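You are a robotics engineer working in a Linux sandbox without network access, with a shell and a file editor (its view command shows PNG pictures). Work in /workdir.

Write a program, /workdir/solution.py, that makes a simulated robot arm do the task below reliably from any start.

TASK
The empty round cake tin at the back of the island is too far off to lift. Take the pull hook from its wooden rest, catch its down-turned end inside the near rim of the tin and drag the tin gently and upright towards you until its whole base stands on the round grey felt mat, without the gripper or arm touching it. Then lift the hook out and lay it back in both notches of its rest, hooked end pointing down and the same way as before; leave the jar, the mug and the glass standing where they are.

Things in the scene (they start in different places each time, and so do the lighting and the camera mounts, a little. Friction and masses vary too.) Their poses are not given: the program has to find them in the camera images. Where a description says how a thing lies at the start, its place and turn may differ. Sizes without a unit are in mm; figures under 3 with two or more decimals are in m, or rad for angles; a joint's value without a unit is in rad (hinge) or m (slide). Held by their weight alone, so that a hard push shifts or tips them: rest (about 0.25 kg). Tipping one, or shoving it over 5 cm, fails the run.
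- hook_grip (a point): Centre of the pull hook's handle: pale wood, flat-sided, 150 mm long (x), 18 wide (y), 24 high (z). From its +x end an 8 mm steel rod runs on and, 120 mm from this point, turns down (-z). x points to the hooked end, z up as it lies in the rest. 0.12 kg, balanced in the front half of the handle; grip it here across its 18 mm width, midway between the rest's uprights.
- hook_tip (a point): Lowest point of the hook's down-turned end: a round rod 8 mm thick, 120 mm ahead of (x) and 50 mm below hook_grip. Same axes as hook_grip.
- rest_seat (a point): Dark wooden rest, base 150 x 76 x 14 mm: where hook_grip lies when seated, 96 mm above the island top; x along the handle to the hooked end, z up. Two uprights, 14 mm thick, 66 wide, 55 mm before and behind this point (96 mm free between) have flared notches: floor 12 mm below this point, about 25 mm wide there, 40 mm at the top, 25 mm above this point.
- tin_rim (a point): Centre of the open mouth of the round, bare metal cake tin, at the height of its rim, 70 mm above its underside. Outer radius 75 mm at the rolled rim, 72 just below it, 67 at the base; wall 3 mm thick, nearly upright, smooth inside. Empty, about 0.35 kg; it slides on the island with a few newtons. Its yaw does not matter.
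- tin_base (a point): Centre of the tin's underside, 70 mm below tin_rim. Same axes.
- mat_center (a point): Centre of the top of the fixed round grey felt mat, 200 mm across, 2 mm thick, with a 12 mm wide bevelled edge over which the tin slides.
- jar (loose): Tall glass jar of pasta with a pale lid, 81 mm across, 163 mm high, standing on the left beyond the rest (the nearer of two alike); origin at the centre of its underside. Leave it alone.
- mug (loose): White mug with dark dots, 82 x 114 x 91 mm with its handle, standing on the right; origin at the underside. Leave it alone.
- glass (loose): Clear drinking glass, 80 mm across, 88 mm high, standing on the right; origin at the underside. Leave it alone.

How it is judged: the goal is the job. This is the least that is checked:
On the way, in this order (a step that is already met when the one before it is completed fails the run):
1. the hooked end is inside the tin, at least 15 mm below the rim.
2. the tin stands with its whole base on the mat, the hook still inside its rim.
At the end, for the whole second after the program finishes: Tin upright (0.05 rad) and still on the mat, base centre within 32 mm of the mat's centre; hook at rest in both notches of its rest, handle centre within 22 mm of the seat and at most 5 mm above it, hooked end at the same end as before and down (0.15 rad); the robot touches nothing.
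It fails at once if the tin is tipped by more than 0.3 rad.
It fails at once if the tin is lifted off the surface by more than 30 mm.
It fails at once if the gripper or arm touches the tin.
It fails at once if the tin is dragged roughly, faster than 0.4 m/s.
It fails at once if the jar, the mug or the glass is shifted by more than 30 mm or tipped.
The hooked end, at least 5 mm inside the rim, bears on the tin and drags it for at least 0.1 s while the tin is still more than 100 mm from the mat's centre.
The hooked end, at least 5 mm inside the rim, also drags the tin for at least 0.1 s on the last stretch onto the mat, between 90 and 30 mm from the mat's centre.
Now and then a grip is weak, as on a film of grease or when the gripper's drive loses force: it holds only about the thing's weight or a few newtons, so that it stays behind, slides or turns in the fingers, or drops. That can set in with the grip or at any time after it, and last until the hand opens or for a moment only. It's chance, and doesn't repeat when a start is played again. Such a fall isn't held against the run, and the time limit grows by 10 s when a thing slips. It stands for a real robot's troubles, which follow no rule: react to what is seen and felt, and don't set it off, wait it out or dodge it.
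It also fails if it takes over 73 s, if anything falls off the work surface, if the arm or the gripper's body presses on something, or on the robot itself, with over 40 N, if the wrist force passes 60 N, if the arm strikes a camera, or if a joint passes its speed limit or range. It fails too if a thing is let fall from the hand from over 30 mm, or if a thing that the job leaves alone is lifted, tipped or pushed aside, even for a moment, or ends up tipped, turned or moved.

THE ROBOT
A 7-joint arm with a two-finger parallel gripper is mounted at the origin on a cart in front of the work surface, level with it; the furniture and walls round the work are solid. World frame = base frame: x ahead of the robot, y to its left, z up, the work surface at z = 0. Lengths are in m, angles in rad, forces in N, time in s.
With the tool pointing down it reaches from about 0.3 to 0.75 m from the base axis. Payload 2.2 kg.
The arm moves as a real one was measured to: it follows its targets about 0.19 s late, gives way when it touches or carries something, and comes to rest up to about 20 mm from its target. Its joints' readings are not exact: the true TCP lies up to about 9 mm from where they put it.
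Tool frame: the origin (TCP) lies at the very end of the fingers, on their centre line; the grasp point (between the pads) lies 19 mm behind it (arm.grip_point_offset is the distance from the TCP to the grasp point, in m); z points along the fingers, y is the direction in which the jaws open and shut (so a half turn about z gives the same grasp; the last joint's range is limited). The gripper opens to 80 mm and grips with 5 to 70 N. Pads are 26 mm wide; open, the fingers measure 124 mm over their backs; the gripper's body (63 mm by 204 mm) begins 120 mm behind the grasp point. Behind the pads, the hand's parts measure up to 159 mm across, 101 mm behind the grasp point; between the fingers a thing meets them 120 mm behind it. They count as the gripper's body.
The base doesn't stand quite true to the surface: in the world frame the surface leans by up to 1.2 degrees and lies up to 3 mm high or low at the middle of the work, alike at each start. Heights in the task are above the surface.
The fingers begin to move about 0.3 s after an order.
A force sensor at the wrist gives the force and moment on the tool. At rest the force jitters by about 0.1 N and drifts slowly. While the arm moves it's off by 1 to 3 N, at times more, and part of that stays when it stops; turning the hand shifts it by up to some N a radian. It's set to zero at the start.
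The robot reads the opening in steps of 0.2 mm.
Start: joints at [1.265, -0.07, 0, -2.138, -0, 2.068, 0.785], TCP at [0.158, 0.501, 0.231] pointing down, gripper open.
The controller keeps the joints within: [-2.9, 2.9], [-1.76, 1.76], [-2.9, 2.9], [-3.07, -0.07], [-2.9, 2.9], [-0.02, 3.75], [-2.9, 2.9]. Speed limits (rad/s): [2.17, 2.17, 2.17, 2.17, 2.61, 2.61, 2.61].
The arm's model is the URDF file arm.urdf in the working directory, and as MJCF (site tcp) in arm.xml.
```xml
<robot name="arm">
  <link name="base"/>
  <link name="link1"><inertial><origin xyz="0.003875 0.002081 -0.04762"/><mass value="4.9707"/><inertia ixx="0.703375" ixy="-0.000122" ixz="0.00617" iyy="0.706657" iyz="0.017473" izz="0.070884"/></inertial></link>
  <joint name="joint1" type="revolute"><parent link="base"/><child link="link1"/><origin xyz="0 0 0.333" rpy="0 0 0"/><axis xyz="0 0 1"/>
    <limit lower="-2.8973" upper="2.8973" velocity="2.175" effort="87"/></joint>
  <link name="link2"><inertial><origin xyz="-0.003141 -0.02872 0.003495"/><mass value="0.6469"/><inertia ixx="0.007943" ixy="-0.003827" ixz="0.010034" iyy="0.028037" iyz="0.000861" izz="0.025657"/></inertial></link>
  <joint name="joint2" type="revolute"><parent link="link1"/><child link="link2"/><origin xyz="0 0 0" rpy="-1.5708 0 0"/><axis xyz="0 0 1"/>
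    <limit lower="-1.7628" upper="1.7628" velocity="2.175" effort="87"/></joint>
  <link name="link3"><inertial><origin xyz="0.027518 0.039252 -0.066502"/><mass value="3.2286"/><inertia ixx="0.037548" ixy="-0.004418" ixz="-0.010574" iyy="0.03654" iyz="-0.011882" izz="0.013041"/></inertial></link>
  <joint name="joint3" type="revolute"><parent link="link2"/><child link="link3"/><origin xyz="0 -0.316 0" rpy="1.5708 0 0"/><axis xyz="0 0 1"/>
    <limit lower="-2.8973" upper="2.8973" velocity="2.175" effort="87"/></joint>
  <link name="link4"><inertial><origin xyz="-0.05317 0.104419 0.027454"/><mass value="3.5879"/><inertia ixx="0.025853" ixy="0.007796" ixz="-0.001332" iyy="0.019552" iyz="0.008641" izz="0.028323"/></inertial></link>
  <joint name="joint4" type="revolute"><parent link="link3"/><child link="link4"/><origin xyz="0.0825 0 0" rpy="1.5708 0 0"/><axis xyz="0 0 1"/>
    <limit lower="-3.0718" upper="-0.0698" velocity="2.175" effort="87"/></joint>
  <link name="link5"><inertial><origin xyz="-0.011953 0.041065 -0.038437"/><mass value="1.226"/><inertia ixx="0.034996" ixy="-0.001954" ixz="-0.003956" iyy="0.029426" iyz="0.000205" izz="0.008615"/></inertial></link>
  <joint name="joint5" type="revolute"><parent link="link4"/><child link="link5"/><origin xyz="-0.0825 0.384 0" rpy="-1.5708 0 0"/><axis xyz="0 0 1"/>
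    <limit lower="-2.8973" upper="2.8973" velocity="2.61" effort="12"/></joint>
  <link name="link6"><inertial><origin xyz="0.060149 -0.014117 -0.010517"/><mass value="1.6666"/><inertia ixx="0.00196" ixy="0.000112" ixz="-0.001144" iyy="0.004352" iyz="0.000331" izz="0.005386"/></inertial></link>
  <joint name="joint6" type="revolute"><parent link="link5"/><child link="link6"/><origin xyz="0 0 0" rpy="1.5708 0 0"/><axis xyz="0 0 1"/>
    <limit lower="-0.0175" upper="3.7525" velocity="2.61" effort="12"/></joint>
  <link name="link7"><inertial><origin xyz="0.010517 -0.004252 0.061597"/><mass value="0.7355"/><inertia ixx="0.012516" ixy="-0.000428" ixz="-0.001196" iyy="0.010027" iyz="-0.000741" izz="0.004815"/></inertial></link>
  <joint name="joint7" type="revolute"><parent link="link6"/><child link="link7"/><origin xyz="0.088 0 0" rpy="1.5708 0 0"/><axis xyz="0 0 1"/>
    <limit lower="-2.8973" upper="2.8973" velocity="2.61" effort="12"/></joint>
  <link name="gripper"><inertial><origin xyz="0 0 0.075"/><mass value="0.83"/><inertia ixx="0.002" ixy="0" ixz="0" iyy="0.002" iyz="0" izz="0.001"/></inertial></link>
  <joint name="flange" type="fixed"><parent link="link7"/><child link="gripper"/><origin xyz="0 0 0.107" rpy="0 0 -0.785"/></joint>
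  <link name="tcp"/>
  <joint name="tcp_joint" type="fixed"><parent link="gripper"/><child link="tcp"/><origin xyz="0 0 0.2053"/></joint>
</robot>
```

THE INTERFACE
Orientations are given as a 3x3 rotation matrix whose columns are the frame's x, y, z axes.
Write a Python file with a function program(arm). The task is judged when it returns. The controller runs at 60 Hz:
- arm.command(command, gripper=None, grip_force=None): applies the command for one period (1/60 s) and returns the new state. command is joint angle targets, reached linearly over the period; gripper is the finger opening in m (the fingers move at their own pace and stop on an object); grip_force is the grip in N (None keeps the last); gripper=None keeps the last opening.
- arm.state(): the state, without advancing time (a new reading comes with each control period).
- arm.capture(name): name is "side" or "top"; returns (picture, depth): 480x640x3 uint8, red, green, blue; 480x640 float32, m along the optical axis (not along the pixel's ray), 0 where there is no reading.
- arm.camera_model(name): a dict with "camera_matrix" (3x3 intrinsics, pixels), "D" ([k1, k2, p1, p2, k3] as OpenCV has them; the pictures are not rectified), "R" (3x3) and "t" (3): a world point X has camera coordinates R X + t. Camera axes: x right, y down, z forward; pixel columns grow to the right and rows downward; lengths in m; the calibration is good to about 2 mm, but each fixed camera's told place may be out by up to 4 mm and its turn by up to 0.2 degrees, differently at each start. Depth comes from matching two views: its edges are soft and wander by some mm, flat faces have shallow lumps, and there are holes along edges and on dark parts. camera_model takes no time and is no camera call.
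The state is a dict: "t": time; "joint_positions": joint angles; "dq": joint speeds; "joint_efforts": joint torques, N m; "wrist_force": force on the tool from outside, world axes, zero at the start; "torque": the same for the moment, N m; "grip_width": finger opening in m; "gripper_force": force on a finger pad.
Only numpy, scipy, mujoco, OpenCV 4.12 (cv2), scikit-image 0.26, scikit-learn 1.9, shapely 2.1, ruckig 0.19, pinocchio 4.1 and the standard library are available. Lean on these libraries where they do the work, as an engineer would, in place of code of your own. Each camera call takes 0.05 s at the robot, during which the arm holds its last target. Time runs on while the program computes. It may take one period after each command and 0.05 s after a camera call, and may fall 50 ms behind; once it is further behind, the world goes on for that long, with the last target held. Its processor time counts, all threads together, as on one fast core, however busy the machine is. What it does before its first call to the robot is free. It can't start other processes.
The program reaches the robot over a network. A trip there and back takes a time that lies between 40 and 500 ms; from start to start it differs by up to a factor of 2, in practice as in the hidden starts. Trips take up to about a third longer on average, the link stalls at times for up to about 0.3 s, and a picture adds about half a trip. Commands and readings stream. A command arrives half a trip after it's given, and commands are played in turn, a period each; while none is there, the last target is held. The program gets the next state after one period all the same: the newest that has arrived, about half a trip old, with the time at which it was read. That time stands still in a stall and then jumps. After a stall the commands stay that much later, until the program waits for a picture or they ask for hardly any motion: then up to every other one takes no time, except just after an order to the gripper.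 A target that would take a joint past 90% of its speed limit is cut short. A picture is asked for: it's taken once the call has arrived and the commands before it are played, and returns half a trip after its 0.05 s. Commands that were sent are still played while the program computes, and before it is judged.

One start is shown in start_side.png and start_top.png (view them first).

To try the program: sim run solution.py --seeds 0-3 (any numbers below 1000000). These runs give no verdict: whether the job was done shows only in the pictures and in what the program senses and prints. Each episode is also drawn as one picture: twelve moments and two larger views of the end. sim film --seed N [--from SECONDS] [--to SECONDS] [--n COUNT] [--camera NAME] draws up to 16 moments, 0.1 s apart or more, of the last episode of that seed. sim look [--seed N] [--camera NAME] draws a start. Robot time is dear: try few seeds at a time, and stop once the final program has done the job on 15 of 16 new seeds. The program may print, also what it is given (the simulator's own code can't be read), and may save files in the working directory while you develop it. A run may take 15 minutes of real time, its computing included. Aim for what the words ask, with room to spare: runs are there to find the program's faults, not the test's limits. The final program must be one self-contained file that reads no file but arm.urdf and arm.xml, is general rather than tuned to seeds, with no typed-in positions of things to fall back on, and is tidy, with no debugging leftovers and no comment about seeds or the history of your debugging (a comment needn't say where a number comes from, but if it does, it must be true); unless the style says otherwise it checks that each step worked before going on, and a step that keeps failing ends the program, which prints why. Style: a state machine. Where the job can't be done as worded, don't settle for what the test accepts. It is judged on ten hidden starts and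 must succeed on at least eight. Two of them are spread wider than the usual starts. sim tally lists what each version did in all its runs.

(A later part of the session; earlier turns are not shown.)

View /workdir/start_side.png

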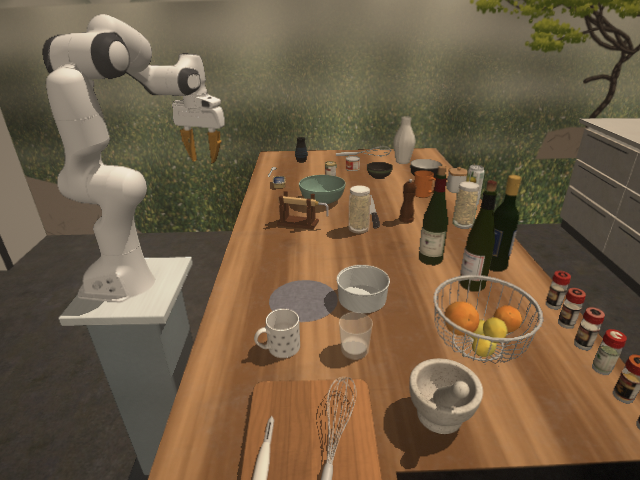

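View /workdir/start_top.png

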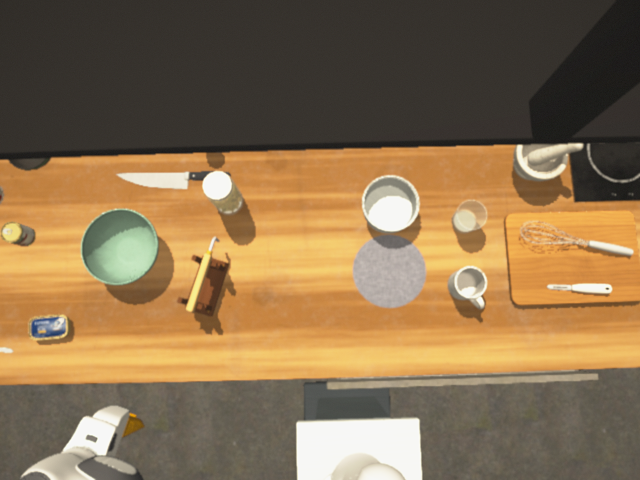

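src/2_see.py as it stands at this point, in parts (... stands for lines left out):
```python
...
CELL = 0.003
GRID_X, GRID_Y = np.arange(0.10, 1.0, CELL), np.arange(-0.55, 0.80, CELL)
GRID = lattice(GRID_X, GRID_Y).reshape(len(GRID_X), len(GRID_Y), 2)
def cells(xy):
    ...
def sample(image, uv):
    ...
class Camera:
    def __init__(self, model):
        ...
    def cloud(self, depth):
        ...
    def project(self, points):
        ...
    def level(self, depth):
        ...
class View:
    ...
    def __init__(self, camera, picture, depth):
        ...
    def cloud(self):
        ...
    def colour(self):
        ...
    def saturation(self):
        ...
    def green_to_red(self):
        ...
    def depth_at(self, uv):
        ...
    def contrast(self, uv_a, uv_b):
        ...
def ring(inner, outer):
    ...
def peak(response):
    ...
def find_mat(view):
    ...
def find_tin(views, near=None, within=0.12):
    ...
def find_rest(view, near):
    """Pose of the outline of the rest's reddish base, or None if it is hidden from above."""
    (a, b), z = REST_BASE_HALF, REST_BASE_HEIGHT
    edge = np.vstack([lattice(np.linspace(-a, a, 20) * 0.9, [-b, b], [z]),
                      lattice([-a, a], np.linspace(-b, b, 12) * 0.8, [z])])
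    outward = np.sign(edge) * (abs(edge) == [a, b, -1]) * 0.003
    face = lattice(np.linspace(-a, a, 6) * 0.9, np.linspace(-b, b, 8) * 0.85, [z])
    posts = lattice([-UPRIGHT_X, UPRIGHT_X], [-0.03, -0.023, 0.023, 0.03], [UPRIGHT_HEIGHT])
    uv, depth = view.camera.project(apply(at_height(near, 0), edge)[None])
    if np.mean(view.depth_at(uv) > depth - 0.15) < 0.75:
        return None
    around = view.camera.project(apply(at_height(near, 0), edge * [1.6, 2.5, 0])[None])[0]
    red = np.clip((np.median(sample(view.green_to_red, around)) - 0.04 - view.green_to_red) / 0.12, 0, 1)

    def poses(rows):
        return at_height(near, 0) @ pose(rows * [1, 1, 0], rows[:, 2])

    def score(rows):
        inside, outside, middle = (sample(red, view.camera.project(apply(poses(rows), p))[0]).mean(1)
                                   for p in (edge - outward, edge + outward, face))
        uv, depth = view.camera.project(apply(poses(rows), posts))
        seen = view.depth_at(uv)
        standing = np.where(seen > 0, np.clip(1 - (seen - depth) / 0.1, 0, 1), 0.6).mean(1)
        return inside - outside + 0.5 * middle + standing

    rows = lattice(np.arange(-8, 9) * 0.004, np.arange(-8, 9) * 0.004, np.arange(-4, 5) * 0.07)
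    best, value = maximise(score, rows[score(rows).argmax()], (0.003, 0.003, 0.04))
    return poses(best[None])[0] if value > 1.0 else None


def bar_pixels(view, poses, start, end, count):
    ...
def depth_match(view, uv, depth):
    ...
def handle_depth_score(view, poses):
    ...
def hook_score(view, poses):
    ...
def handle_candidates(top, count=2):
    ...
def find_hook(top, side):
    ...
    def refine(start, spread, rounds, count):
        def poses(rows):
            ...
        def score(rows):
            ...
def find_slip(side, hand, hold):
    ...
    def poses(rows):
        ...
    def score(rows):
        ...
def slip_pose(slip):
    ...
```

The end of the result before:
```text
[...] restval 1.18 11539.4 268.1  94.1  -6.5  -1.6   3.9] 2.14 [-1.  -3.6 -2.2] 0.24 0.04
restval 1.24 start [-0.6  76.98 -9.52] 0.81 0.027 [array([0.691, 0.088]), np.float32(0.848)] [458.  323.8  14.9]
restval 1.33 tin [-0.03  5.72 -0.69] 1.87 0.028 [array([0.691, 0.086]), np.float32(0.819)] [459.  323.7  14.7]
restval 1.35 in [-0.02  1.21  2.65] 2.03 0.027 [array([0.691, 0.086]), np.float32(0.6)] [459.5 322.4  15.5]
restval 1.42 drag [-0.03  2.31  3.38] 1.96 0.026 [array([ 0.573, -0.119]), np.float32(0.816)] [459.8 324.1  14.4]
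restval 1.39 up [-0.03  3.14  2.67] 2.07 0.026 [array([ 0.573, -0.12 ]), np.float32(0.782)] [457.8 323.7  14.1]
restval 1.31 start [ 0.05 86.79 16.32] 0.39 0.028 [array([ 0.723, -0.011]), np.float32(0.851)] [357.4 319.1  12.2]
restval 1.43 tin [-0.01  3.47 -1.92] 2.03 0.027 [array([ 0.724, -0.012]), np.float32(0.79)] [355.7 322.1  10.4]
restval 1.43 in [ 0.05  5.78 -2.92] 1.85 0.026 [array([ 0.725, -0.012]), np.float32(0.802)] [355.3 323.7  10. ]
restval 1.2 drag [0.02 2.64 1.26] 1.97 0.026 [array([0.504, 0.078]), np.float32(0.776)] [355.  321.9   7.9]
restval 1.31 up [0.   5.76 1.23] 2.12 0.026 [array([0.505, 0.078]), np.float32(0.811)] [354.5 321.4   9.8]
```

```bash
cd /workdir; sed -i 's/value > 1.0 else/value > 0.9 else/' src/2_see.py; cat > src/3_plan.py <<'E'
# ---------------------------------------------------------------- clearance and routes

HOOK_POINTS = np.vstack([lattice(np.linspace(-0.075, 0.075, 11), [-0.009, 0.009], [-0.012, 0.012]),
                         lattice([0.09, 0.105], [0], [-ROD_RADIUS]),
                         lattice([0.124], [0], np.linspace(0, -0.05, 5))])


def hand_points(opening):
    """Points on the fingers, the gripper's body and the wrist, in the hand's frame."""
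    def ends(half_width):
        return np.linspace(-half_width, half_width, 2 + int(half_width / 0.015))

    around = np.linspace(0, 2 * np.pi, 12, endpoint=False)
    circle = np.c_[np.cos(around), np.sin(around), np.zeros(12)]
    return np.vstack([lattice([-0.013, 0.013], np.array([-1, 1]) * (opening / 2 + back), [z])
                      for z, back in ((-FINGER_OVERHANG, 0.01), (0.01, 0.018), (0.04, 0.024), (0.07, 0.035))]
                     + [lattice([-0.025, 0.025], ends(0.08), [0.101]),
                        lattice([-0.032, 0.032], ends(0.102), [0.12, 0.155, 0.19])]
                     + [circle * radius + [0, 0, z] for radius, z in ((0.055, 0.22), (0.09, 0.29), (0.09, 0.35))])


def bent_path(start, goal, corners=(), spacing=0.01):
    """Evenly spaced poses from start through the corner points to goal, turning on the level part."""
    points = np.array([start[:3, 3], *corners, goal[:3, 3]])
    steps = np.diff(points, axis=0)
    (yaw_a, tilt_a), (yaw_b, tilt_b) = (split_turn(T) for T in (start, goal))
    level = norm(steps[:, :2], axis=1) + 1e-4 * (len(steps) == 1 or np.arange(len(steps)) == 1)
    turned = np.r_[0, np.cumsum(level)] / level.sum()
    turn = abs(yaw_b - yaw_a) + 2 * norm(tilt_b - tilt_a)
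    run = np.r_[0, np.cumsum(np.hypot(norm(steps, axis=1), 0.15 * turn * np.diff(turned)) + 1e-9)]
    stations = np.linspace(0, run[-1], 4 + int(run[-1] / spacing))
    share = np.interp(stations, run, turned)
    path = pose(np.transpose([np.interp(stations, run, axis) for axis in points.T]), yaw_a + share * (yaw_b - yaw_a))
    path[:, :3, :3] = path[:, :3, :3] @ Rotation.from_rotvec(tilt_a + share[:, None] * (tilt_b - tilt_a)).as_matrix()
    return path


def split_turn(hand):
    """A hand's yaw, counted so that the last joint stays within one turn, and its remaining tilt."""
    middle = np.arctan2(hand[1, 3], hand[0, 3]) + np.pi / 4
    yaw = middle + (yaw_of(hand) - middle + np.pi) % (2 * np.pi) - np.pi
    return yaw, Rotation.from_matrix((pose(yaw=-yaw) @ hand)[:3, :3]).as_rotvec()


def path_length(path):
    """Distance along a path at each of its poses, with turns counted as travel."""
    steps = np.diff(path, axis=0)
    turns = norm(steps[:, :3, :3], axis=(1, 2)) / np.sqrt(2)
    return np.r_[0, np.cumsum(np.hypot(norm(steps[:, :3, 3], axis=1), 0.15 * turns) + 1e-9)]


def covered(centre, half):
    """Map cells under a rectangle."""
    return (abs((GRID - centre[:2, 3]) @ centre[:2, :2]) < half).all(-1)


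def bystanders(top, side, tin, seat):
    """Height map of everything on the island but the tin, the rest and the hook."""
    heights = np.zeros(GRID.shape[:2], np.float32)
    for view, nearest in ((top, 0.28), (side, 0.82)):
        x, _, z = np.moveaxis(view.cloud, -1, 0)
        points = view.cloud[(x > nearest) & (x < GRID_X[-1]) & (z > 0.014) & (z < 0.45)]
        np.maximum.at(heights, cells(points), points[:, 2] + 0.012)
    heights = cv2.medianBlur(cv2.morphologyEx(heights, cv2.MORPH_CLOSE, np.ones((3, 3))), 3)
    heights[norm(GRID - tin, axis=-1) < TIN_RADIUS + 0.015] = 0
    heights[covered(seat, (0.095, 0.06)) | covered(seat @ pose((0.1, 0, 0)), (0.037, 0.03))] = 0
    return heights


class Obstacles:
    """Horizontal distance to the nearest thing, for every height above the island."""

    LEVEL = 0.005
    HEADROOM = 0.008

    def __init__(self, heights, seat, tin=None):
        self.heights, self.distances = heights.copy(), {}
        self.raise_to(REST_BASE_HEIGHT, covered(seat, REST_BASE_HALF))
        for x in (-UPRIGHT_X, UPRIGHT_X):
            self.raise_to(UPRIGHT_HEIGHT, covered(seat @ pose((x, 0, 0)), UPRIGHT_HALF))
        if tin is not None:
            self.raise_to(TIN_HEIGHT + 0.002, norm(GRID - tin, axis=-1) < TIN_RADIUS)

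    def raise_to(self, height, where):
        self.heights[where] = np.maximum(self.heights[where], height)

    def clearance(self, poses, points):
        """For each pose, the least distance from its points to anything that is as high."""
        points = apply(poses, points)
        levels = np.clip((points[..., 2] - self.HEADROOM) // self.LEVEL, 1, 60).astype(int)
        rows, columns = cells(points)
        result = np.empty(levels.shape)
        for level in np.unique(levels):
            if level not in self.distances:
                free = (self.heights <= level * self.LEVEL).astype(np.uint8)
                self.distances[level] = np.minimum(cv2.distanceTransform(free, cv2.DIST_L2, 5) * CELL, 1)
            here = levels == level
            result[here] = self.distances[level][rows[here], columns[here]]
        return result.min(1)

    def route(self, start, goal, points, lowest=CARRY_HEIGHT):
        """A short, low path (up, across, down) that keeps the hand's points clear of everything."""
        a, b = start[:3, 3], goal[:3, 3]
        wanted = min(0.03, *self.clearance(np.array([start, goal]), points) - 0.004)
        detours = [(a + b)[:2] / 2] + [end[:2] + offset for end in (a, b)
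                                      for offset in lattice([-0.09, -0.03, 0.03], [-0.09, 0, 0.09])]
        options = [[(*a[:2], max(z, a[2])), (*via, max(z, min(a[2], b[2]))), (*b[:2], max(z, b[2]))]
                   for z in lowest + np.array([0, 0.04, 0.11, 0.18]) for via in detours if norm(via) > 0.31]
        options.sort(key=lambda corners: norm(np.diff([a, *corners, b], axis=0), axis=1).sum() + corners[1][2])
        for corners in options:
            path = bent_path(start, goal, corners)
            if self.clearance(path, points).min() >= wanted:
                return path
        raise Abort("no clear way for the hand")


E
cat > src/4_robot.py <<'E'
# ---------------------------------------------------------------- arm control

class Robot:
    """Cartesian moves of the hand. The arm is a soft spring about its joint targets, so these are
    offset by what it takes to overcome its friction, damping and inertia."""

    JOINT_STIFFNESS = np.diag([40.0, 30, 50, 25, 35, 25, 10])
    JOINT_DAMPING = np.diag([4.0, 6, 5, 5, 1.5, 2, 0.7])
    FLANGE_STIFFNESS = np.repeat([400.0, 15], 3)
    FLANGE_DAMPING = np.repeat([37.0, 2], 3)
    FRICTION = np.array([0.75, 1.0, 0.7, 1.05, 0.72, 0.79, 0.45])
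    SAG = np.array([0.0, -1.75, 0, 1.08, 0.19, 0.13, 0])
    WEIGHT_MOMENT = 2.2                 # on the wrist sensor per radian of tilt, N m
    LOWER = np.array([-2.8, -1.66, -2.8, -2.97, -2.8, 0.1, -2.8])
    UPPER = np.array([2.8, 1.66, 2.8, -0.5, 2.8, 3.62, 2.8])
    MOVING = [0, 1, 3, 4, 5, 6]         # the third joint stays put
    TOP_JOINT_SPEED = 1.3

    def __init__(self, arm, model):
        self.arm, self.model, self.data = arm, model, mujoco.MjData(model)
        self.surface = np.eye(4)
        self.tcp_to_hand = pose((0, 0, -arm.grip_point_offset), roll=np.pi)
        self.state = arm.state()
        self.q = np.array(self.state["joint_positions"])
        self.command = self.q.copy()
        self.trim, self.push = self.SAG.copy(), np.zeros(7)
        self.loads = deque([np.zeros(6)], maxlen=8)
        self.fresh = True

    def forward(self, q):
        self.data.qpos[:] = q
        mujoco.mj_kinematics(self.model, self.data)
        mujoco.mj_comPos(self.model, self.data)
        tcp = np.eye(4)
        tcp[:3] = np.c_[self.data.site_xmat[0].reshape(3, 3), self.data.site_xpos[0]]
        return tcp

    def jacobian(self, point):
        J = np.zeros((6, 7))
        mujoco.mj_jac(self.model, self.data, J[:3], J[3:], point, self.model.nbody - 1)
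        return J

    def hand_at(self, q):
        return inv(self.surface) @ self.forward(q) @ self.tcp_to_hand

    @property
    def hand(self):
        return self.hand_at(self.state["joint_positions"])

    @property
    def aim(self):
        return self.hand_at(self.q)

    @property
    def load(self):
        """Smoothed force and moment on the tool."""
        return np.mean(self.loads, 0)

    def joint_path(self, path):
        """Joint angles along a path that starts near the arm, or None if it is out of reach."""
        q, angles = self.q.copy(), []
        for tcp in self.surface @ path @ inv(self.tcp_to_hand):
            for _ in range(30):
                now = self.forward(q)
                error = np.r_[tcp[:3, 3] - now[:3, 3], cv2.Rodrigues(tcp[:3, :3] @ now[:3, :3].T)[0].ravel()]
                if norm(error) < 2e-5:
                    break
                J = self.jacobian(now[:3, 3])[:, self.MOVING]
                q[self.MOVING] += np.clip(np.linalg.solve(J.T @ J + 1e-5 * np.eye(6), J.T @ error), -0.2, 0.2)
            if norm(error) > 1e-3 or (q < self.LOWER).any() or (q > self.UPPER).any():
                return None
            angles.append(q.copy())
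        return np.array(angles)

    def reaches(self, hand):
        return self.joint_path(bent_path(self.aim, hand, spacing=0.08)) is not None

    def tick(self, **grip):
        """Send the present command for one period."""
        before = self.state["t"]
        self.state = self.arm.command(self.command, **grip)
        self.fresh = self.state["t"] > before
        if self.fresh:
            fingers = self.forward(self.state["joint_positions"])[:3, 2]
            own = self.WEIGHT_MOMENT * np.cross(fingers, [0, 0, -1])
            self.loads.append(np.r_[self.state["wrist_force"], self.state["torque"] - own])

    def servo(self, speed=np.zeros(7), acceleration=np.zeros(7), learn=0.0):
        """One period towards self.q; learn is the rate at which a lasting error is trimmed out."""
        self.forward(self.q)
        J = self.jacobian(self.data.xpos[-1])
        stiffness = self.JOINT_STIFFNESS + J.T * self.FLANGE_STIFFNESS @ J
        damping = self.JOINT_DAMPING + J.T * self.FLANGE_DAMPING @ J
        inertia = np.zeros(7)
        mujoco.mj_forward(self.model, self.data)
        mujoco.mj_mulM(self.model, self.data, inertia, acceleration)
        error = self.q - self.state["joint_positions"]
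        self.push += 0.25 * (np.tanh(error / 0.002 + speed / 0.01) - self.push)
        if self.fresh:
            self.trim = np.clip(self.trim + learn * stiffness @ error,
                                self.SAG - 1.2 * self.FRICTION, self.SAG + 1.2 * self.FRICTION)
        torque = self.trim + 0.85 * self.FRICTION * self.push + damping @ speed + inertia
        self.command = np.clip(self.q + np.linalg.solve(stiffness, torque), self.LOWER - 0.07, self.UPPER + 0.07)
        self.tick()

    def wait(self, seconds, **grip):
        for _ in range(round(seconds / DT)):
            self.tick(**grip)

    def halt(self):
        """Stay where the arm is, without pressing on what it has met."""
        self.q[self.MOVING] = np.asarray(self.state["joint_positions"])[self.MOVING]
        self.push[:] = 0
        for _ in range(15):
            self.servo()

    def settle(self, tolerance, stop=None, seconds=1.2):
        """Come to rest at the target. Returns False if stop() cut it short."""
        for count in range(round(seconds / DT)):
            self.servo(learn=0.035 * (count > 10))
            if stop and stop():
                self.halt()
                return False
            error = inv(self.aim) @ self.hand
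            if (count >= 6 and self.fresh and max(abs(self.state["dq"])) < 0.03
                    and max(norm(error[:3, 3]), 0.15 * turn_of(error)) < tolerance):
                break
        return True

    def follow(self, path, speed, stop=None, tolerance=0.004):
        """Move along a path at up to this speed. Returns False if stop() cut the move short."""
        angles = self.joint_path(path)
        if angles is None:
            raise Abort(f"the hand cannot reach {path[-1, :3, 3].round(3)}")
        length = path_length(path)[-1]
        run = path_length(path) / length
        steepest = abs(np.diff(angles, axis=0) / np.diff(run)[:, None]).max()
        seconds = max(length / speed, steepest / self.TOP_JOINT_SPEED, 0.1) + 0.25 + 0.8 * speed
        count, ramp = round(seconds / DT), round((0.25 + 0.8 * speed) / DT)
        pace = np.convolve(np.ones(count - ramp), np.hanning(ramp + 2))
        targets = np.vstack([angles[:1], CubicSpline(run, angles)(np.cumsum(pace) / pace.sum())])
        targets = cv2.GaussianBlur(np.pad(targets, ((6, 6), (0, 0)), "edge"), (1, 13), 0,
                                   sigmaY=2.5, borderType=cv2.BORDER_REPLICATE)
        speeds = np.gradient(targets, DT, axis=0)
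        for self.q, velocity, acceleration in zip(targets, speeds, np.gradient(speeds, DT, axis=0)):
            self.servo(velocity, acceleration)
            if stop and stop():
                self.halt()
                return False
        return self.settle(tolerance, stop)

    def move(self, goal, speed, stop=None, tolerance=0.004):
        return self.follow(bent_path(self.aim, goal), speed, stop, tolerance)

    def feels(self, force, moment=np.inf):
        """A stop condition: the load on the tool has changed this much from now."""
        start = self.load

        def stop():
            change = self.load - start
            return norm(change[:3]) > force or norm(change[3:]) > moment
        return stop

    def grip(self, opening, force=None):
        """Order the fingers and wait until they have stopped."""
        self.wait(0.45, gripper=opening, grip_force=force)
        widths = deque(maxlen=8)
        for _ in range(round(1.5 / DT)):
            self.tick()
            if self.fresh:
                widths.append(self.state["grip_width"])
            if len(widths) == widths.maxlen and np.ptp(widths) < 0.0005:
                break
        return self.state["grip_width"]

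    def feel_offset(self, thickness):
        """Close slowly until a finger meets the handle. Returns the handle's offset along the jaws."""
        self.wait(0.15)
        start, along = self.load[3:], (self.surface @ self.hand)[:3, 0]
        closing = np.arange(OPENING - 0.004, thickness + 0.004, -0.025 * DT)
        for opening in np.r_[closing, np.full(round(0.5 / DT), closing[-1])]:
            self.tick(gripper=opening)
            moment = (np.mean(list(self.loads)[-3:], 0)[3:] - start) @ along
            if abs(moment) > 0.04:
                width = self.state["grip_width"] + 0.001
                self.tick(gripper=width + 0.002)
                return np.sign(moment) * max(width - thickness, 0) / 2
        return 0.0


E
cat > src/5_job.py <<'E'
# ---------------------------------------------------------------- the job

class Job:
    """Each state is a method that does one step, checks it, and returns the next state.

    survey -> pick -> lift -> carry_to_tin -> insert -> drag -> unhook -> carry_to_rest -> seat
    -> release -> locate -> done. A hook that has slipped goes through set_down, release and locate
    back to pick; one that has fallen on its side is first stood up by seating it in its rest.
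    """

    def __init__(self, arm, model):
        self.arm, self.robot = arm, Robot(arm, model)
        self.cameras = {name: Camera(arm.camera_model(name)) for name in ("top", "side")}
        self.tries = Counter()
        self.heights = self.mat = self.tin = self.tin_offset = None
        self.seat_pose = None       # of the hook when it lies in its rest
        self.hook = None            # as last seen, or as it was when last in the hand
        self.hold = None            # the hook's pose in the hand's frame
        self.slip = np.zeros(3)     # how it has moved from there

    def run(self):
        state = self.survey
        while state:
            state = state()

    def retry(self, why, state):
        """Note a failed step and go on with the state that repairs it."""
        self.tries[why] += 1
        print(f"{self.robot.state['t']:.1f} s: {why}")
        if self.tries[why] >= MAX_TRIES:
            raise Abort(f"{why}, {MAX_TRIES} times")
        return state

    # ---- looking and checking

    def look(self, name):
        return View(self.cameras[name], *self.arm.capture(name))

    def obstacles(self, with_tin=True):
        return Obstacles(self.heights, self.seat_pose, self.tin if with_tin else None)

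    def loaded_points(self, hold):
        return np.vstack([hand_points(0.018), apply(hold, HOOK_POINTS)])

    def tin_on_mat(self, margin=0.0):
        return norm(self.tin - self.mat) < ON_MAT + margin

    def hook_lost(self):
        return self.robot.state["grip_width"] < 0.010

    def watch(self, force, moment=np.inf):
        """Stop condition for moves with the hook: a touch, or a grip that is gone or has slackened."""
        touched = self.robot.feels(force, moment)
        return lambda: touched() or self.hook_lost() or self.robot.state["gripper_force"] < GRIP_FORCE / 3

    def track_tin(self, side):
        centre, score = find_tin([side], self.tin - self.tin_offset)
        if score > 0.35:
            self.tin = centre + self.tin_offset
        return score > 0.35

    def track_rest(self, top):
        rest = find_rest(top, self.seat_pose)
        if rest is not None:
            moved = inv(at_height(self.seat_pose, 0)) @ rest
            if norm(moved[:3, 3]) > 0.006 or turn_of(moved) > 0.07:
                self.seat_pose = at_height(rest, SEAT_HEIGHT)

    def check_hold(self):
        """Look at the tin and the held hook. Returns the state that repairs a slip, or None."""
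        for _ in range(2):
            side, hand = self.look("side"), self.robot.hand
            self.track_tin(side)
            if self.hook_lost():
                return self.retry("the hook is out of the hand", self.release)
            slip, score = find_slip(side, hand, self.hold)
            self.slip = slip if score > 1.1 else self.slip
            self.hook = hand @ slip_pose(self.slip) @ self.hold
            if self.robot.state["gripper_force"] < GRIP_FORCE / 3:
                return self.retry("the grip has slackened", self.set_down)
            if score > 1.1 and (abs(slip) < [0.13, 0.016, 0.014]).all():
                return None
        return self.retry("the hook has slipped in the fingers", self.set_down)

    def carry(self, goal):
        """Carry the hook to a hand pose, looking at it on the way. Returns a repair state or None."""
        for _ in range(MAX_TRIES):
            path = self.obstacles().route(self.robot.aim, goal, self.loaded_points(self.hold))
            legs = np.linspace(0, len(path) - 1, 2 + int(path_length(path)[-1] / CARRY_STEP)).astype(int)
            for first, last in zip(legs, legs[1:]):
                arrived = self.robot.follow(path[first:last + 1], 0.2, self.watch(6, 0.45), 0.005)
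                repair = self.check_hold()
                if repair:
                    return repair
                if not arrived:
                    self.robot.move(shifted(path[first], (0, 0, 0.02)), 0.1)
                    break
            else:
                return None
        raise Abort("the hook keeps touching something while it is carried")

    # ---- the states of an undisturbed run

    def survey(self):
        self.robot.tick(gripper=OPENING)
        frames = {name: self.arm.capture(name) for name in self.cameras}
        surfaces = [camera.level(frames[name][1]) for name, camera in self.cameras.items()]
        mats, mat_scores = zip(*(find_mat(View(self.cameras[name], *frames[name])) for name in frames))
        if mat_scores[0] < 0.5:
            return self.resurvey("the mat was not found")
        # The cameras' told places are a little off: both are shifted to agree on where the mat is.
        agree = mat_scores[1] > 0.5 and norm(mats[0] - mats[1]) < 0.03
        self.mat = np.average(mats, 0, (0.6, 0.4 * agree))
        for camera, mat in zip(self.cameras.values(), mats):
            camera.from_surface = camera.from_surface @ pose((*(mat - self.mat) * agree, 0))
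        self.robot.surface = pose(np.mean(surfaces, 0)[:3, 3], pitch=np.mean([pitch_of(s) for s in surfaces]),
                                  roll=np.mean(surfaces, 0)[2, 1])
        top, side = (View(self.cameras[name], *frames[name]) for name in frames)

        self.tin, tin_score = find_tin([top, side])
        if tin_score < 0.35:
            return self.resurvey("the tin was not found")
        from_above, score = find_tin([top], self.tin, 0.02)
        self.tin = from_above if score > 0.45 else self.tin
        self.tin_offset = self.tin - find_tin([side], self.tin, 0.02)[0]
        hook, score = find_hook(top, side)
        if score < 1.4 or abs(hook[2, 3] - SEAT_HEIGHT) > 0.015:
            return self.resurvey("the hook was not found in its rest")
        self.hook = self.seat_pose = pose((*hook[:2, 3], SEAT_HEIGHT), yaw_of(hook))
        self.heights = bystanders(top, side, self.tin, self.seat_pose)
        return self.pick

    def resurvey(self, why):
        self.cameras = {name: Camera(self.arm.camera_model(name)) for name in self.cameras}
        return self.retry(why, self.survey)

    def choose_grasp(self, obstacles):
        """A hand pose across the handle, at its centre if there is room, and the handle's width there."""
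        upright = abs(self.hook[2, 1]) < abs(self.hook[2, 2])
        jaws = self.hook[:3, 1 if upright else 2]
        up = unit(np.array([0, 0, 1]) - jaws[2] * jaws)
        level = np.eye(4)
        options = []
        for along in (0, -0.02, 0.02, -0.04, -0.058):
            for side in (1, -1):
                level[:3] = np.c_[np.cross(side * jaws, up), side * jaws, up, apply(self.hook, (along, 0, 0))]
                facing = np.sign(level[:3, 0] @ self.hook[:3, 0])
                hand = level @ pose(pitch=np.clip(facing * pitch_of(self.hook), -0.4, 0.4))
                hand = at_height(hand, max(hand[2, 3], FINGER_OVERHANG + 0.003))
                room = obstacles.clearance(bent_path(hand, hand @ pose((0, 0, 0.06))), hand_points(OPENING)).min()
                if room > 0.008:
                    options.append((abs(along) - 3 * min(room, 0.02) - 0.001 * facing, hand))
        for _, hand in sorted(options, key=lambda option: option[0]):
            if self.robot.reaches(hand):
                return hand, 2 * HANDLE_HALF[1 if upright else 2]
        raise Abort("the hook lies where the hand cannot take it")

    def pick(self):
        robot, obstacles = self.robot, self.obstacles()
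        grasp, thickness = self.choose_grasp(obstacles)
        above = grasp @ pose((0, 0, 0.06))
        if not robot.follow(obstacles.route(robot.aim, above, hand_points(OPENING), 0.19), 0.35, robot.feels(15), 0.003):
            raise Abort("the hand ran into something on its way to the hook")
        if grasp[2, 3] < FINGER_OVERHANG + 0.012:
            robot.move(grasp @ pose((0, 0, 0.016)), 0.1, robot.feels(8))
            self.touch_island(grasp)
        arrived = robot.move(grasp, 0.1, robot.feels(6), 0.0015)
        if not arrived and norm(robot.hand[:3, 3] - grasp[:3, 3]) > 0.008:
            return self.retry("a finger met something beside the handle", self.release)

        # The handle's offset between the fingers is the error of the arm against the cameras.
        offset = robot.feel_offset(thickness)
        if offset:
            centred = robot.hand @ pose((0, offset, 0))
            robot.surface = robot.surface @ pose(centred[:3, 3] - robot.hand[:3, 3]
                                                 + grasp[:3, 1] * ((robot.hand - grasp)[:3, 3] @ grasp[:3, 1]))
            robot.move(grasp, 0.05, tolerance=0.0015)
        width = robot.grip(0.0, GRIP_FORCE)
        if not -0.005 < width - thickness < 0.002:
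            return self.retry("the fingers did not close flat on the handle", self.release)
        hold = inv(robot.hand) @ self.hook
        squared = np.eye(4)
        squared[:3] = np.c_[np.rint((pose(pitch=-np.sign(hold[0, 0]) * pitch_of(hold)) @ hold)[:3, :3]), np.zeros(3)]
        self.hold = pose(hold[:3, 3] * [1, 0, 1], pitch=np.sign(hold[0, 0]) * pitch_of(hold)) @ squared
        self.slip = np.zeros(3)
        return self.lift

    def touch_island(self, grasp):
        """Feel for the island with the fingertips, and correct the arm's idea of its height."""
        robot = self.robot
        if not robot.move(at_height(grasp, FINGER_OVERHANG - 0.014), 0.025, robot.feels(3)):
            error = apply(robot.hand, lattice([-0.013, 0.013], [0], [-FINGER_OVERHANG]))[:, 2].min()
            if error < 0.012:
                robot.surface = robot.surface @ pose((0, 0, error))

    def lift(self):
        robot = self.robot
        for height in (robot.aim[2, 3] + 0.02, max(CARRY_HEIGHT, robot.aim[2, 3] + 0.05)):
            robot.move(at_height(robot.aim, height), 0.12, self.watch(10))
            repair = self.check_hold()
            if repair:
                return repair
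        if abs(self.hold[0, 3]) > 0.026 or abs(pitch_of(self.hold)) > 0.3 or self.hold[2, 2] < -0.5:
            return self.retry("the hook is held awkwardly", self.set_down)
        if self.hold[2, 2] < 0.5 or self.tin_on_mat(0.008):
            return self.carry_to_rest
        return self.carry_to_tin

    def hand_for_tip(self, tip, yaw, height):
        """The hand pose that holds the hook level, with its hooked end over the point tip."""
        return pose((*tip, height), yaw) @ pose(-HOOK_BEND) @ inv(self.hold)

    def carry_to_tin(self):
        pull = unit(self.mat - self.tin)
        obstacles, points = self.obstacles(with_tin=False), self.loaded_points(self.hold)
        options = []
        for yaw in np.arange(-0.9, 0.91, 0.1):
            first, last = (self.hand_for_tip(tip, yaw, DRAG_HEIGHT)
                           for tip in (self.tin + TIP_FREE * pull, self.mat + (TIP_ON_WALL + 0.01) * pull))
            room = obstacles.clearance(bent_path(first, last), points).min()
            skew = np.arccos(-pull @ [np.cos(yaw), np.sin(yaw)])
            cramped = max(0.33 - norm(last[:2, 3]), 0) + max(norm(first[:2, 3]) - 0.7, 0)
            if room > 0.012 and skew < 1.9:
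                options.append((skew ** 2 + yaw ** 2 - 100 * min(room, 0.045) + 30 * cramped, first, last))
        for _, first, last in sorted(options, key=lambda option: option[0]):
            if self.robot.reaches(first) and self.robot.reaches(last):
                return self.carry(shifted(first, (0, 0, CARRY_HEIGHT - DRAG_HEIGHT))) or self.insert
        raise Abort("there is no room to drag the tin to the mat")

    def insert(self):
        robot = self.robot
        self.track_rest(self.look("top"))
        above = robot.aim
        robot.move(shifted(above, (0, 0, DRAG_HEIGHT - CARRY_HEIGHT)), 0.09, self.watch(4, 0.25), 0.002)
        repair = self.check_hold()
        if repair:
            return repair
        tip = apply(self.hook, HOOK_TIP)
        if tip[2] > TIN_HEIGHT - 0.018 or norm(tip[:2] - self.tin) > TIP_ON_WALL + 0.008:
            robot.move(above, 0.1)
            return self.retry("the hooked end did not go into the tin", self.carry_to_tin)
        return self.drag

    def drag(self):
        """Pull the tin one step straight towards the mat's centre."""
        robot, before = self.robot, self.tin
        pull, left = unit(self.mat - self.tin), norm(self.mat - self.tin)
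        level = robot.aim @ self.hold
        tip = apply(robot.hand @ self.hold, HOOK_TIP)[:2]
        lead = (tip - self.tin) @ pull
        lead = min(lead, TIP_ON_WALL + 0.02) if lead > TIP_ON_WALL - 0.012 else TIP_ON_WALL
        goal = self.tin + pull * (lead + left / np.ceil(left / DRAG_STEP))
        robot.move(self.hand_for_tip(goal, yaw_of(level), DRAG_HEIGHT), 0.07, self.watch(10))
        repair = self.check_hold()
        if repair:
            return repair
        if self.tin_on_mat():
            return self.unhook
        if norm(apply(self.hook, HOOK_TIP)[:2] - self.tin) > TIP_ON_WALL + 0.025:
            return self.retry("the tin did not follow the hook", self.unhook)
        if norm(self.tin - before) < 0.005:
            return self.retry("the tin did not move", self.drag)
        return self.drag

    def unhook(self):
        robot = self.robot
        tip = apply(robot.aim @ self.hold, HOOK_TIP)[:2]
        free = robot.aim[:3, 3] + [*unit(self.tin - tip) * 0.02, 0]
        above = shifted(robot.aim, free - robot.aim[:3, 3] + [0, 0, CARRY_HEIGHT - DRAG_HEIGHT])
        robot.follow(bent_path(robot.aim, above, [free]), 0.1, self.watch(6))
        repair = self.check_hold()
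        if repair:
            return repair
        self.track_rest(self.look("top"))
        return self.carry_to_rest if self.tin_on_mat(0.008) else self.carry_to_tin

    def seated_hand(self):
        """The hand pose that puts the hook in its rest. A hook that was picked up lying on its side
        is rolled as nearly upright as the room beside the rest allows, and falls into place."""
        if self.hold[2, 2] > 0.5:
            return self.seat_pose @ inv(self.hold)
        obstacles, roll = self.obstacles(), np.arctan2(self.hold[2, 1], self.hold[2, 2])
        for share in (0.15, 0.22, 0.3, 0.38):
            hand = shifted(self.seat_pose, (0, 0, 0.002)) @ pose(roll=share * roll) @ inv(self.hold)
            body = hand_points(OPENING)
            if (apply(hand, body)[:, 2].min() > 0.025 and self.robot.reaches(hand)
                    and obstacles.clearance(hand[None], body).min() > 0.015):
                return hand
        raise Abort("there is no room to turn the hook upright")

    def carry_to_rest(self):
        hand = shifted(self.seated_hand(), (0, 0, CARRY_HEIGHT - SEAT_HEIGHT))
        if self.hold[2, 2] > 0.5:
            return self.carry(hand) or self.seat
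        unrolled = pose(hand[:3, 3] + [0, 0, 0.02], yaw_of(hand))
        repair = self.carry(unrolled)
        if repair:
            return repair
        self.robot.move(hand, 0.2, self.watch(20), 0.002)
        return self.retry("the hook is out of the hand", self.release) if self.hook_lost() else self.seat

    def seat(self):
        robot, upright = self.robot, self.hold[2, 2] > 0.5
        seated = self.seated_hand()
        above = robot.aim
        robot.settle(0.002)
        if robot.move(shifted(seated, (0, 0, 0.012)), 0.06, self.watch(4, 0.3 if upright else 0.6), 0.002):
            robot.move(shifted(seated, (0, 0, -0.002)), 0.025, self.watch(2.5, 0.2 if upright else 0.5), 0.003)
        if robot.hand[2, 3] - seated[2, 3] < 0.014 or self.hook_lost():
            return self.release
        repair = self.check_hold() if upright else None
        if repair:
            return repair
        robot.move(above, 0.1)
        self.look_past_hand()
        return self.retry("the handle did not go into the notches", self.carry_to_rest)

    def look_past_hand(self):
        """Take the hook aside, so that the rest can be found again from above."""
        aside = pose((*unit(self.seat_pose[:2, 3] - [0, 0.3]) * 0.42, 0.26))
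        self.robot.follow(self.obstacles().route(self.robot.aim, aside, self.loaded_points(self.hold)), 0.25)
        self.track_rest(self.look("top"))

    def release(self):
        """Open the hand and take it back towards the robot, out of the top camera's way."""
        robot = self.robot
        robot.grip(OPENING)
        robot.move(robot.aim @ pose((0, 0, 0.07)), 0.15, tolerance=0.01)
        if robot.aim[2, 2] < 0.8:
            robot.move(pose((*robot.aim[:2, 3], 0.22), yaw_of(robot.aim)), 0.25, tolerance=0.01)
        park = pose((0.19, 0.27, 0.25), split_turn(robot.aim)[0].clip(-0.4, 2.6))
        robot.follow(self.obstacles().route(robot.aim, park, hand_points(OPENING), 0.2), 0.4, tolerance=0.02)
        return self.locate

    def locate(self):
        """Find the hook, the rest and the tin again and see what is left to do."""
        top, side = self.look("top"), self.look("side")
        tin, tin_score = find_tin([top], self.tin)
        hook, hook_found = find_hook(top, side)
        if tin_score < 0.35 or hook_found < 1.3:
            return self.retry("the tin or the hook was not found", self.locate)
        self.tin, self.hook = tin, hook
        self.track_rest(top)
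        error = inv(self.seat_pose) @ hook
        seated = (abs(error[:3, 3]) < [0.017, 0.009, 0.008]).all() and turn_of(error) < 0.2
        if seated and self.tin_on_mat(0.01):
            print(f"done: tin {1000 * norm(self.tin - self.mat):.0f} mm from the mat's centre, "
                  f"hook {1000 * norm(error[:3, 3]):.0f} mm from its seat")
            return None
        if seated:
            self.hook = pose((*hook[:2, 3], SEAT_HEIGHT), yaw_of(hook))
        return self.retry("the hook has to be taken again", self.pick)

    # ---- after a slip

    def set_down(self):
        """Lower a hook that has moved in the fingers onto what is beneath it, to take it afresh."""
        robot = self.robot
        pivot = apply(inv(self.hook), robot.hand[:3, 3])
        at_rest = inv(self.seat_pose) @ self.hook
        front = apply(self.hook, [HOOK_BEND, HOOK_TIP])
        if (abs(at_rest[:2, 3]) < [0.04, 0.012]).all() and at_rest[1, 1] > 0.97 and abs(pivot[0]) < 0.03:
            goal = apply(self.seat_pose, pivot)
            path = bent_path(robot.aim, shifted(robot.aim, goal - robot.aim[:3, 3]))
        elif norm(front[:, :2] - self.tin, axis=1).min() < TIN_RADIUS and front[1, 2] < TIN_HEIGHT + 0.02:
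            path = self.onto_rim(pivot)
        else:
            path = self.onto_island(pivot)
        if path is not None and not robot.follow(path, 0.08, robot.feels(3.5)):
            robot.grip(0.0, PIVOT_GRIP_FORCE)
            nearest = norm(path[:, :3, 3] - robot.aim[:3, 3], axis=1).argmin()
            remainder = np.concatenate([robot.aim[None], path[nearest + 1:]])
            if len(remainder) > 3 and not self.hook_lost():
                robot.follow(remainder, 0.06, robot.feels(7))
        return self.release

    def onto_rim(self, pivot):
        """Path that leaves the rod on the tin's rim and the handle's far end on the island."""
        robot = self.robot
        heading = pose((*self.tin, 0), self.heading())
        sideways = np.clip((inv(heading) @ self.hook)[1, 3], -0.05, 0.05)
        rim = heading @ pose((-np.sqrt(TIN_RADIUS ** 2 - sideways ** 2), sideways, TIN_HEIGHT))
        lying = rim @ pose(pitch=-0.35) @ pose((-0.1, 0, ROD_RADIUS))
        goal = apply(lying, pivot)
        goal[2] = max(goal[2] - 0.003, FINGER_OVERHANG + 0.002)
        return bent_path(robot.aim, shifted(robot.aim, goal - robot.aim[:3, 3]))

    def heading(self):
        """Yaw of the held hook, however far it has pitched."""
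        return yaw_of(self.robot.hand) + np.pi * (self.hold[0, 0] < 0)

    def onto_island(self, pivot):
        """Go to the nearest free place and stand the hook on its end there. Returns the path on
        which the hand then swings it down about that end, or None if it has dropped meanwhile."""
        robot, obstacles = self.robot, self.obstacles()
        hand, heading = robot.hand, self.heading()
        hold = inv(hand) @ self.hook
        hook = pose(yaw=-heading) @ self.hook
        pitch = np.arctan2(-hook[2, 0], hook[0, 0])
        shape = pose(pitch=-pitch) @ pose(-hook[:3, 3]) @ hook
        end = apply(shape, HOOK_TIP)
        flat = -np.arctan2(max(-end[2] - HANDLE_HALF[2], 0), HOOK_BEND[0] + HANDLE_HALF[0])
        swing = pose(pitch=np.linspace(pitch, flat, 12)) @ pose(-end) @ shape
        grip = apply(swing, [pivot])[:, 0]
        grip[:, 2] = np.maximum(np.minimum.accumulate(grip[:, 2]) - 0.003, FINGER_OVERHANG)
        hands = pose(grip, np.pi * (self.hold[0, 0] < 0))
        swept = np.vstack([*apply(swing[::3], HOOK_POINTS[::2]), apply(hands[-1], hand_points(0.08))])

        rows = lattice(np.arange(0.35, 0.75, 0.025), np.arange(-0.3, 0.45, 0.025), np.arange(-3, 4) * 0.35)
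        places = pose(rows * [1, 1, 0], rows[:, 2])
        first, last = (places @ hands[0])[:, :2, 3], (places @ hands[-1])[:, :2, 3]
        cost = norm(first - hand[:2, 3], axis=1) + 0.1 * (1 - np.cos(rows[:, 2] - heading)) + 0.03 * abs(rows[:, 2])
        usable = np.flatnonzero((last[:, 0] > 0.36) & (norm(last, axis=1) < 0.68))
        room = obstacles.clearance(places[usable], swept)
        for place in places[usable[np.argsort(cost[usable] - 20 * np.minimum(room, 0.035))][:10]]:
            if obstacles.clearance(place[None], swept)[0] > 0.012 and robot.reaches(place @ hands[-1]):
                break
        else:
            raise Abort("there is no free place to put the hook down")
        above = shifted(place @ hands[0], (0, 0, 0.015))
        lowest = max(CARRY_HEIGHT, above[2, 3])
        robot.follow(obstacles.route(robot.aim, above, self.loaded_points(hold), lowest), 0.15, self.hook_lost)
        return None if self.hook_lost() else np.concatenate([robot.aim[None], place @ hands])


def program(arm):
    try:
        Job(arm, mujoco.MjModel.from_xml_path("arm.xml")).run()
    except Abort as reason:
        print(f"stopped: {reason}")
E
cat > devtail.py <<'E'

# ======== development harness (not part of the solution)
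import pickle, os, time as _time
_program = program
def _d(H): return np.r_[H[:3,3]*1e3,Rotation.from_matrix(H[:3,:3]).as_euler('ZYX',degrees=True)].round(1).tolist()
class Proxy:
    def __init__(s, arm):
        s.arm=arm; s.grip_point_offset=arm.grip_point_offset; s.log=[]; s.pics=[]; s.tag=''; s.n=0; s.fault=None; s.g=(0.08,45); s.count=Counter(); s.done=False; s.job=None
        s.state=arm.state; s.camera_model=arm.camera_model
    def capture(s,n):
        r=s.arm.capture(n); s.pics.append((s.tag,n,s.job.robot.state['t'],r,s.job.robot.hand,s.job.hold,s.job.cameras[n].from_surface)); return r
    def command(s,c,gripper=None,grip_force=None):
        s.n+=1
        s.g=(s.g[0] if gripper is None else gripper, s.g[1] if grip_force is None else grip_force)
        F=s.F
        if F and not s.done and s.tag==F[0] and s.n>=F[1]*60:
            s.done=True; s.fault=[F[2],F[3]*60]; print('   INJECT',F,round(s.job.robot.state['t'],2))
        if s.fault:
            s.fault[1]-=1
            if s.fault[1]<=0 or s.g[0]>0.02: s.fault=None; gripper,grip_force=s.g
            else: gripper,grip_force=s.fault[0]
        st=s.arm.command(c,gripper=gripper,grip_force=grip_force)
        s.log.append((s.tag,s.job.robot.q.copy(),np.array(c),st,s.job.robot.load))
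        if HIDE and s.done and s.n_after<HIDE*60 and st['grip_width']>0.012 and st['grip_width']<0.026:
            s.n_after+=1; st=dict(st,gripper_force=45.)
        return st
    n_after=0
def program(arm):
    p=Proxy(arm); job=p.job=Job(p, mujoco.MjModel.from_xml_path("arm.xml"))
    key=int(abs(arm.camera_model('top')['t'][0])*1e7)
    p.F=FAULTS[key%len(FAULTS)] if FAULTS else None
    g=globals()
    def wrap(name,fmt):
        f=g[name]
        def w(*a,**k):
            r=f(*a,**k); VERBOSE and print('     ',name,fmt(r)); return r
        g[name]=w
    wrap('find_slip',lambda r:((r[0]*[1,1e3,1e3]).round(2).tolist(),round(float(r[1]),2),'tin',(job.tin*1e3).round().tolist(),'w',job.robot.state['grip_width']))
    wrap('find_hook',lambda r:(r[0] is not None and _d(r[0]),round(float(r[1]),2)))
    wrap('find_rest',lambda r:r is not None and _d(r))
    fo=job.robot.feel_offset
    def w(t):
        r=fo(t); print('      offset',round(r*1e3,1)); return r
    job.robot.feel_offset=w
    state=job.survey
    try:
        while state:
            p.tag=state.__name__; p.n=0
            if VERBOSE: print('%.1f'%job.robot.state['t'],p.tag,_d(job.robot.hand))
            state=state()
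    except Abort as r: print('stopped:',r)
    except Exception:
        import traceback; print(traceback.format_exc())
    print('mat',job.mat,'file',key)
    pickle.dump(dict(log=p.log,pics=p.pics,cams={n:arm.camera_model(n) for n in job.cameras},heights=job.heights,seat=job.seat_pose,tin=job.tin,mat=job.mat),open('data/r_%d.pkl'%key,'wb'))
E
cat > mk.sh <<'E'
#!/bin/bash
# usage: mk.sh "FAULTS" [hide seconds] [verbose]
cd /workdir; cat src/*.py > solution.py
{ cat solution.py; echo "FAULTS=${1:-[]}; HIDE=${2:-0}; VERBOSE=${3:-1}"; cat devtail.py; } > dev.py
E
chmod +x mk.sh; ./mk.sh; sim run dev.py --seeds 4
```

```text
seed 4: ran (37.35 s, 0.95 s of it while the program computed)
  peaks (forces smoothed over 0.04 s; joint_speed as a share of its limit): {'wrist_N': 5.1, 'joint_speed': 0.48}
  printed:
    0.0 survey [158.0, 500.6, 248.0, 72.5, 0.2, 0.0]
          find_hook ([513.4, 258.8, 96.0, 17.6, -1.3, 0.9], 2.28)
    0.1 pick [160.5, 504.1, 247.5, 72.5, 1.2, 0.3]
          offset -5.6
    8.1 lift [512.7, 259.5, 95.2, 17.5, 0.1, -0.1]
          find_slip ([0.0, -0.76, 2.05], 2.19, 'tin', [755.0, -113.0], 'w', 0.01581)
          find_slip ([0.02, 1.6, 0.32], 1.97, 'tin', [752.0, -114.0], 'w', 0.01581)
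    10.7 carry_to_tin [513.0, 259.3, 155.4, 17.5, -0.0, 0.0]
          find_slip ([-0.01, 1.98, -0.09], 2.08, 'tin', [753.0, -114.0], 'w', 0.01581)
          find_slip ([-0.01, 1.36, 0.09], 2.12, 'tin', [754.0, -114.0], 'w', 0.01581)
          find_slip ([-0.03, 3.32, -2.34], 2.24, 'tin', [755.0, -114.0], 'w', 0.01581)
    15.3 insert [622.6, -80.8, 155.7, -0.0, 0.0, -0.1]
          find_rest [513.2, 257.8, 0.0, 17.9, 0.0, 0.0]
          find_slip ([0.01, 3.62, -3.29], 2.13, 'tin', [755.0, -115.0], 'w', 0.01581)
    17.5 drag [622.7, -81.1, 93.1, -0.1, 0.3, -0.1]
          find_slip ([0.02, 1.87, -2.63], 2.18, 'tin', [744.0, -75.0], 'w', 0.01581)
    19.5 drag [609.7, -4.8, 90.2, 0.2, 0.1, 0.0]
          find_slip ([-0.02, 1.33, -2.84], 2.26, 'tin', [732.0, -23.0], 'w', 0.01581)
    21.1 drag [597.0, 47.4, 91.1, 0.1, 0.1, 0.1]
          find_slip ([-0.01, 1.75, -2.75], 2.2, 'tin', [720.0, 32.0], 'w', 0.01581)
    22.7 drag [583.5, 101.1, 90.8, 0.1, 0.2, 0.1]
          find_slip ([-0.01, 0.56, -2.35], 2.16, 'tin', [705.0, 85.0], 'w', 0.01581)
    24.3 unhook [569.2, 155.9, 90.9, 0.1, 0.3, 0.1]
          find_slip ([0.02, 1.81, 0.81], 2.05, 'tin', [706.0, 85.0], 'w', 0.01581)
          find_rest False
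    25.9 carry_to_rest [573.8, 140.2, 153.2, 0.1, -0.1, 0.3]
          find_slip ([0.03, 2.66, 0.43], 2.03, 'tin', [706.0, 86.0], 'w', 0.01581)
    27.7 seat [511.2, 260.2, 155.9, 17.7, 0.1, 0.3]
    31.1 release [513.7, 259.4, 95.3, 17.8, 0.1, 0.0]
    35.2 locate [190.6, 270.2, 253.1, 18.1, -0.7, 0.4]
          find_hook ([514.2, 258.8, 96.0, 17.1, -0.7, -2.6], 2.26)
          find_rest [512.9, 256.8, 0.0, 18.6, 0.0, 0.0]
    done: tin 7 mm from the mat's centre, hook 1 mm from its seat
    mat [0.70563088 0.08753052] file 842959
seed 4 drawn, picture: /workdir/pics/film_15_4.png
1 run
```

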